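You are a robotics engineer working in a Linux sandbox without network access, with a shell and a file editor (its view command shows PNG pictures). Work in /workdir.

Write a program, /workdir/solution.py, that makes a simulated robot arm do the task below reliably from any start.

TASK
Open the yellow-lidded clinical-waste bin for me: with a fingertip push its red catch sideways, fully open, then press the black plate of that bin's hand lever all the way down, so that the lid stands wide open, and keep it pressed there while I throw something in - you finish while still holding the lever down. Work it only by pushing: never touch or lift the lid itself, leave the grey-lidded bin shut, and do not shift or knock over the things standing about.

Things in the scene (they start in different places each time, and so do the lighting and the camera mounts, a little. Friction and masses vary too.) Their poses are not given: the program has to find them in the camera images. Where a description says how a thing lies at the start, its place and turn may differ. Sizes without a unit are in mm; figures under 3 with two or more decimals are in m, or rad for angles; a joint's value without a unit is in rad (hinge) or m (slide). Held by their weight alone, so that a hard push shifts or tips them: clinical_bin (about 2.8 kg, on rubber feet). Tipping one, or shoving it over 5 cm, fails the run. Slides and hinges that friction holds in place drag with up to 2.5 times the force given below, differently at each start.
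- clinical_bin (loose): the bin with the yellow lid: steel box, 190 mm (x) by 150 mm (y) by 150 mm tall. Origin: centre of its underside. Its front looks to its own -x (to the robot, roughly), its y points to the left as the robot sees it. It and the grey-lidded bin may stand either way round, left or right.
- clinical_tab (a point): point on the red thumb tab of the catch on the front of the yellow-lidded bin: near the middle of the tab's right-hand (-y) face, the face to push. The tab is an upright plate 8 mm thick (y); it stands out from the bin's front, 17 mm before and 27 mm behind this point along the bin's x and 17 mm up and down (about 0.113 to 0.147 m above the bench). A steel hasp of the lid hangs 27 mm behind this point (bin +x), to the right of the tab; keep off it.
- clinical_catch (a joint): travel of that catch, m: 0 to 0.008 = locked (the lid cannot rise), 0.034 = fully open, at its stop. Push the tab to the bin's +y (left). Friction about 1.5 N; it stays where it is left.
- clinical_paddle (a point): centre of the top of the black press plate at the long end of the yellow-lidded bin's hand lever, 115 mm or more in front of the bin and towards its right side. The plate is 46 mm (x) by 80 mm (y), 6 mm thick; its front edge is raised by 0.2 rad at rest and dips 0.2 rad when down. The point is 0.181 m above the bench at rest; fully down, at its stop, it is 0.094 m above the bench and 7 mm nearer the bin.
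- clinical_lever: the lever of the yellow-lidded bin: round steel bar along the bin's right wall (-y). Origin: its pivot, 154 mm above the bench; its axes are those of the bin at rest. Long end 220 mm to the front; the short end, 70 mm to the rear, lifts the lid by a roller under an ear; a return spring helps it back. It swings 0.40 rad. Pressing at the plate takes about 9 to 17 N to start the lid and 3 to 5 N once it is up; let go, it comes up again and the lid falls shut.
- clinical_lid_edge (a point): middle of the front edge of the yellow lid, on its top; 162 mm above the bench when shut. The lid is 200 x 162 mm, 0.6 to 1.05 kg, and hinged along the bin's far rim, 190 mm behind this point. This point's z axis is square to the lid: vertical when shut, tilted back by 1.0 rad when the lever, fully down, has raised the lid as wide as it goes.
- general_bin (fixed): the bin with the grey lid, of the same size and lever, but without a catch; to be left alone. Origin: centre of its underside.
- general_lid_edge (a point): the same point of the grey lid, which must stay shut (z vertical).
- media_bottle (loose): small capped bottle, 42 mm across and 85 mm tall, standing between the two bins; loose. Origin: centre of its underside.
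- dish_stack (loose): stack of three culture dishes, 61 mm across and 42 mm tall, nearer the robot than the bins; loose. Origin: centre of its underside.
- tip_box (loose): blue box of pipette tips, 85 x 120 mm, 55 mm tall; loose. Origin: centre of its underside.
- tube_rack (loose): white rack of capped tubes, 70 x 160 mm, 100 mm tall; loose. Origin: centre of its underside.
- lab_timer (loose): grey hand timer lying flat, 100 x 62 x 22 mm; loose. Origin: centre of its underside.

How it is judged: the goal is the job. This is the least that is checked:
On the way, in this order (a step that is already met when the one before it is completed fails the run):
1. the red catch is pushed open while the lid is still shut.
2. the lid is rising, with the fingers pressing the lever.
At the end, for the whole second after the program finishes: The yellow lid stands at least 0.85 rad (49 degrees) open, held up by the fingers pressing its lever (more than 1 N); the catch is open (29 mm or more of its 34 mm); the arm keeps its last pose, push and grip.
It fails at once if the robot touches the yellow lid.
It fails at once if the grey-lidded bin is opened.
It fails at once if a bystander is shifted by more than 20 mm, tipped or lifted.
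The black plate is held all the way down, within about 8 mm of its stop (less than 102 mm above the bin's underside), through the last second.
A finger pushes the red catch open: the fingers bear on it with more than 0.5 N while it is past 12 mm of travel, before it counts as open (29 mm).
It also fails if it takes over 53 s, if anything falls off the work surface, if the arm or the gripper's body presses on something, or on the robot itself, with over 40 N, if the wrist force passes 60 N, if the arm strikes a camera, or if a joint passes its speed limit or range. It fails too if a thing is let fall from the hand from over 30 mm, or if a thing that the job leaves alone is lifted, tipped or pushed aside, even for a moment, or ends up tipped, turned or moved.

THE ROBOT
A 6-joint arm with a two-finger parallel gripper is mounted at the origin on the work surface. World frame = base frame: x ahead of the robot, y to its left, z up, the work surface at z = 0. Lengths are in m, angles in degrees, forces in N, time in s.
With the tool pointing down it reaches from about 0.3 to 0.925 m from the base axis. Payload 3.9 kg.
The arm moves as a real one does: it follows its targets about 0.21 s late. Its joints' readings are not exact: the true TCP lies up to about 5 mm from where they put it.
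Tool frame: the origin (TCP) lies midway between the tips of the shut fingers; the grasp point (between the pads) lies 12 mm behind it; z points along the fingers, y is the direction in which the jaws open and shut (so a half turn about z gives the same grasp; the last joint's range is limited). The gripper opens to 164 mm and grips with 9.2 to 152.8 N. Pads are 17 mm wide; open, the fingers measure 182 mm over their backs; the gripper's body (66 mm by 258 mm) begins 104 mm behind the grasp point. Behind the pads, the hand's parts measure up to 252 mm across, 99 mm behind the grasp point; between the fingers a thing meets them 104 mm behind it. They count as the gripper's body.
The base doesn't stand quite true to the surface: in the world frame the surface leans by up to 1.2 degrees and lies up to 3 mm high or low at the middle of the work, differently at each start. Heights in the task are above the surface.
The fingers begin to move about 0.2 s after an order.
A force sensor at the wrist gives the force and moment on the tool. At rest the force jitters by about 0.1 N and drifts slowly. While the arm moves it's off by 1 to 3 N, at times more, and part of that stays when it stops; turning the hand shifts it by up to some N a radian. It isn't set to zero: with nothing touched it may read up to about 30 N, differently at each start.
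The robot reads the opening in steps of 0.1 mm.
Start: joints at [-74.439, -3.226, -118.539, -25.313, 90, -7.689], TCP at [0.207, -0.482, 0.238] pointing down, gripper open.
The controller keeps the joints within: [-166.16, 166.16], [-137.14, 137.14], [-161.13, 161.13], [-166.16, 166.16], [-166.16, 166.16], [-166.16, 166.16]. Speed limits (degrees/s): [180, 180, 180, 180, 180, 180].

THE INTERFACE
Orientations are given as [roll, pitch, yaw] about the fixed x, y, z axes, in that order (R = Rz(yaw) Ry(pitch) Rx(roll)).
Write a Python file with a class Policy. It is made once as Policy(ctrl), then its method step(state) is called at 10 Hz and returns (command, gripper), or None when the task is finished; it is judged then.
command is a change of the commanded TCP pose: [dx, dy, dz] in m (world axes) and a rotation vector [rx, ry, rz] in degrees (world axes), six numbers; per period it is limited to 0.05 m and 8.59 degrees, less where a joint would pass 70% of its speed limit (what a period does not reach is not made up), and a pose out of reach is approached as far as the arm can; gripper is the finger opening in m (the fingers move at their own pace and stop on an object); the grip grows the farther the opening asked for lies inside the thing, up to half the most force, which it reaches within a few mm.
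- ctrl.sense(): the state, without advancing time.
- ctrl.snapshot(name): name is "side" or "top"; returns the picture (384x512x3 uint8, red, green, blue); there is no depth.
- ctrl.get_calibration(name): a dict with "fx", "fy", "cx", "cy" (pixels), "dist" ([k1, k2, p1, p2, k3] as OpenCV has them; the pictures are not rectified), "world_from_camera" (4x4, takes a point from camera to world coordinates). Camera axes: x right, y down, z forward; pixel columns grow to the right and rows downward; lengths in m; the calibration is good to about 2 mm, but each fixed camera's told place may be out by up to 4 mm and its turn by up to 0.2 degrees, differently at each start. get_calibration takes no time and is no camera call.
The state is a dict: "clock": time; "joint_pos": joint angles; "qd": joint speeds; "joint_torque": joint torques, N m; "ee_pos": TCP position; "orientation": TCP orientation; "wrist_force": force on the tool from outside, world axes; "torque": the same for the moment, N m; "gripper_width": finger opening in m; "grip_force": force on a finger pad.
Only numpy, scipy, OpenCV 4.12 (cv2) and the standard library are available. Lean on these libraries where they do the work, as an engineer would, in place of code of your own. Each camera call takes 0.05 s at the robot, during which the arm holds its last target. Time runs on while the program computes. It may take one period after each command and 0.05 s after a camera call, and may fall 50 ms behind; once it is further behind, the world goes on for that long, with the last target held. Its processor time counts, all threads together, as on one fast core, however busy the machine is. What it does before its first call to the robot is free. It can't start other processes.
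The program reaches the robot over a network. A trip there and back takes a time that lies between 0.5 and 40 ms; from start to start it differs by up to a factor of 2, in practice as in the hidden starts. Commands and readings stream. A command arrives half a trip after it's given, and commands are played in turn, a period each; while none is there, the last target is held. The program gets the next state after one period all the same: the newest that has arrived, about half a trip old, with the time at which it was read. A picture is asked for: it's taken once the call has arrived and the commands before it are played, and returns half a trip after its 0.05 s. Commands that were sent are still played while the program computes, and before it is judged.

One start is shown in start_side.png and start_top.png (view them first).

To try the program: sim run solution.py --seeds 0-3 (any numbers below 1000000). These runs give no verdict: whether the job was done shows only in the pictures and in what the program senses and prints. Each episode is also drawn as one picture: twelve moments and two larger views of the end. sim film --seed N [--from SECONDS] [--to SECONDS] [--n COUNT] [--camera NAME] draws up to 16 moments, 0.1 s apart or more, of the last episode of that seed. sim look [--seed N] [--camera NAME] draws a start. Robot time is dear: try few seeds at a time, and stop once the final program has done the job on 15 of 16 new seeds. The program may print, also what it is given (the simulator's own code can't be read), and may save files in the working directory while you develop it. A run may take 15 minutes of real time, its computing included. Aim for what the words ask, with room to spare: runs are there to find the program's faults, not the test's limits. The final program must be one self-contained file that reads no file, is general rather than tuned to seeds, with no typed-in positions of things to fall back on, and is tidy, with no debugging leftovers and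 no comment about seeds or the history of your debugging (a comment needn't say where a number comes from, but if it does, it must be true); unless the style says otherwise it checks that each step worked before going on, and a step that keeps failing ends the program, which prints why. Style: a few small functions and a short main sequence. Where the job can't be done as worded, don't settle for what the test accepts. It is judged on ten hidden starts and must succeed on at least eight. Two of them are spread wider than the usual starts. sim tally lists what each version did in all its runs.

View /workdir/start_side.png

View /workdir/start_top.png

```bash
cd /workdir; ls -la; sim --help; sim run --help; sim look --help; sim film --help; python3 -c "import cv2,scipy,numpy;print(cv2.__version__,scipy.__version__,numpy.__version__)"; nproc
```

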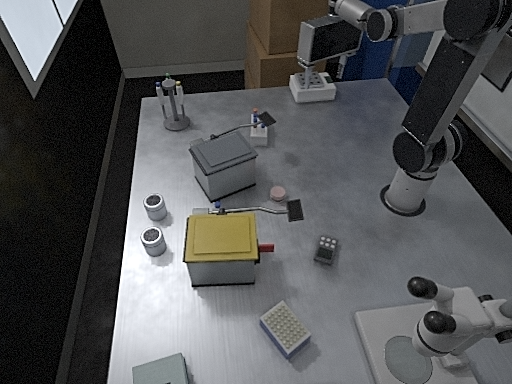

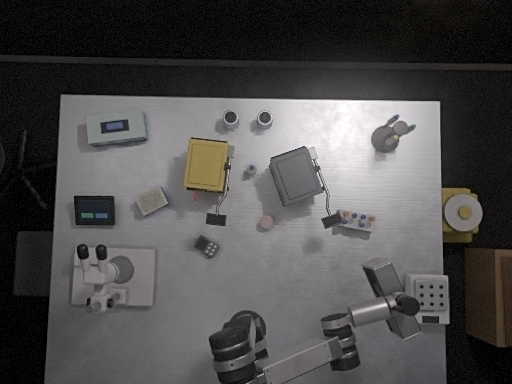

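```text
total 600
drwxr-xr-x  3 agent agent   4096 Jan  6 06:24 .
drwxr-xr-x 23 root  root    4096 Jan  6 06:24 ..
drwxr-xr-x  2 agent agent   4096 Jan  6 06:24 pics
-rw-r--r--  1 agent agent 323369 Jan  1  1970 start_side.png
-rw-r--r--  1 agent agent 278157 Jan  1  1970 start_top.png
usage: sim [-h] {run,look,film,tally} ...

positional arguments:
  {run,look,film,tally}

options:
  -h, --help            show this help message and exit
usage: sim run [-h] [--seeds SEEDS] [--film] program

positional arguments:
  program

options:
  -h, --help     show this help message and exit
  --seeds SEEDS
  --film
usage: sim look [-h] [--seed SEED] [--camera CAMERA]

options:
  -h, --help       show this help message and exit
  --seed SEED
  --camera CAMERA
usage: sim film [-h] [--seed SEED] [--from START] [--to STOP] [--n N]
                [--camera CAMERA]

options:
  -h, --help       show this help message and exit
  --seed SEED
  --from START
  --to STOP
  --n N
  --camera CAMERA
4.12.0 1.16.1 2.3.5
4
```

```bash
cd /workdir; for s in 0 1 2; do sim look --seed $s; done; sim look --seed 3 --camera top; ls -la . pics; sim tally
```

```text
picture: /workdir/pics/look_1.png
picture: /workdir/pics/look_2.png
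picture: /workdir/pics/look_3.png
picture: /workdir/pics/look_4.png
.:
total 600
drwxr-xr-x  3 agent agent   4096 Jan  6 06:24 .
drwxr-xr-x 23 root  root    4096 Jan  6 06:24 ..
drwxr-xr-x  2 agent agent   4096 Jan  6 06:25 pics
-rw-r--r--  1 agent agent 323369 Jan  1  1970 start_side.png
-rw-r--r--  1 agent agent 278157 Jan  1  1970 start_top.png

pics:
total 1132
drwxr-xr-x 2 agent agent   4096 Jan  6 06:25 .
drwxr-xr-x 3 agent agent   4096 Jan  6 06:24 ..
-rw-r--r-- 1 agent agent 297286 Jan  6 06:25 look_1.png
-rw-r--r-- 1 agent agent 288478 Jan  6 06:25 look_2.png
-rw-r--r-- 1 agent agent 293110 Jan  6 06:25 look_3.png
-rw-r--r-- 1 agent agent 265023 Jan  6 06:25 look_4.png
no runs yet
```

```bash
cd /workdir; mkdir -p data; cat > grab.py <<'E'
import numpy as np, pickle, time, os
class Policy:
    def __init__(s, ctrl):
        d={'state':ctrl.sense()}
        for n in ('side','top'):
            d[n]=[ctrl.snapshot(n) for _ in range(3)]; d[n+'_cal']=ctrl.get_calibration(n)
        name='/workdir/data/g_%d.pkl'%time.time_ns()
        pickle.dump(d,open(name,'wb'))
        print(name); print(d['state']); print(d['side_cal'],d['top_cal'])
    def step(s,state): return None
E
time sim run grab.py --seeds 0-1; ls data
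```

```text
seed 0: ran (1.77 s)
  peaks (forces smoothed over 0.04 s; joint_speed as a share of its limit): {'wrist_N': 0.03, 'joint_speed': 0.0}
  printed:
    /workdir/data/g_1799216736528360244.pkl
    {'clock': 0.0, 'joint_pos': array([ -74.43869252,   -3.20757815, -118.57589969,  -25.28904278,
             90.00012284,   -7.68942416]), 'qd': array([ 0.0554737 , -0.03115687, -0.09497249, -0.04749307, -0.096696  ,
           -0.00173806]), 'joint_torque': array([-1.40070716e-01, -2.64412936e+01,  2.96067076e+01, -7.82721474e+00,
            8.14118620e-03,  7.90439177e-03]), 'ee_pos': array([ 0.20711914, -0.48196461,  0.23789214]), 'orientation': array([-1.79989271e+02,  7.85494406e-02, -6.67492611e+01]), 'wrist_force': array([ 2.29735665,  4.39132723, -7.35392963]), 'torque': array([ 0.13767879, -0.00746361,  0.03919323]), 'grip_force': 0.0, 'gripper_width': 0.164052}
    {'fx': 338.78481762079804, 'fy': 338.78481762079804, 'cx': 250.83798552243002, 'cy': 194.75226619735417, 'dist': array([0.00826316, 0.        , 0.        , 0.        , 0.        ]), 'world_from_camera': array([[-0.99451069,  0.06571379, -0.08142601,  0.66533644],
           [ 0.10345482,  0.73408811, -0.67112722,  0.74070103],
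           [ 0.01567155, -0.67586711, -0.73685688,  0.96922585],
           [ 0.        ,  0.        ,  0.        ,  1.        ]])} {'fx': 441.80876900584343, 'fy': 441.80876900584343, 'cx': 249.34299581464194, 'cy': 200.50133911673814, 'dist': array([0.02931578, 0.        , 0.        , 0.        , 0.        ]), 'world_from_camera': array([[-0.00592708, -0.99530503,  0.09660622,  0.39686687],
           [-0.99992961,  0.00689205,  0.00965812, -0.04250446],
           [-0.01027859, -0.09654217, -0.99527582,  1.91624026],
           [ 0.        ,  0.        ,  0.        ,  1.        ]])}
seed 1: ran (1.82 s)
  peaks (forces smoothed over 0.04 s; joint_speed as a share of its limit): {'wrist_N': 0.06, 'joint_speed': 0.0}
  printed:
    /workdir/data/g_1799216736594486730.pkl
    {'clock': 0.0, 'joint_pos': array([ -74.43894656,   -3.20716108, -118.54291384,  -25.28909642,
             89.99969777,   -7.68901275]), 'qd': array([-0.02951398,  0.02275526, -0.03602985, -0.02300201,  0.12675895,
            0.08830106]), 'joint_torque': array([ 4.41143566e-01, -2.67793148e+01,  3.32115866e+01, -7.80666983e+00,
            8.74401209e-02,  1.86167973e-02]), 'ee_pos': array([ 0.20718554, -0.48222006,  0.23820156]), 'orientation': array([-1.79994057e+02,  4.62772862e-02, -6.67499313e+01]), 'wrist_force': array([ 0.64725762, -4.20362914, -1.89677559]), 'torque': array([0.01523493, 0.00453784, 0.00430075]), 'grip_force': 0.0, 'gripper_width': 0.164052}
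    {'fx': 338.78481762079804, 'fy': 338.78481762079804, 'cx': 250.83798552243002, 'cy': 194.75226619735417, 'dist': array([0.00826316, 0.        , 0.        , 0.        , 0.        ]), 'world_from_camera': array([[-0.99034218,  0.1006946 , -0.09530463,  0.68059689],
           [ 0.13863958,  0.72518995, -0.67444689,  0.76704522],
           [ 0.0012008 , -0.68114619, -0.73214645,  0.96951864],
           [ 0.        ,  0.        ,  0.        ,  1.        ]])} {'fx': 441.80876900584343, 'fy': 441.80876900584343, 'cx': 249.34299581464194, 'cy': 200.50133911673814, 'dist': array([0.02931578, 0.        , 0.        , 0.        , 0.        ]), 'world_from_camera': array([[-2.02091295e-02, -9.96089954e-01,  8.60022973e-02,
             4.13272491e-01],
           [-9.99794478e-01,  2.02727627e-02, -1.33494545e-04,
            -9.23022996e-03],
           [-1.61053159e-03, -8.59873197e-02, -9.96294930e-01,
             1.93898712e+00],
           [ 0.00000000e+00,  0.00000000e+00,  0.00000000e+00,
             1.00000000e+00]])}
2 run
g_1799216736528360244.pkl
g_1799216736594486730.pkl

real	0m5.889s
user	0m0.039s
sys	0m0.005s
```

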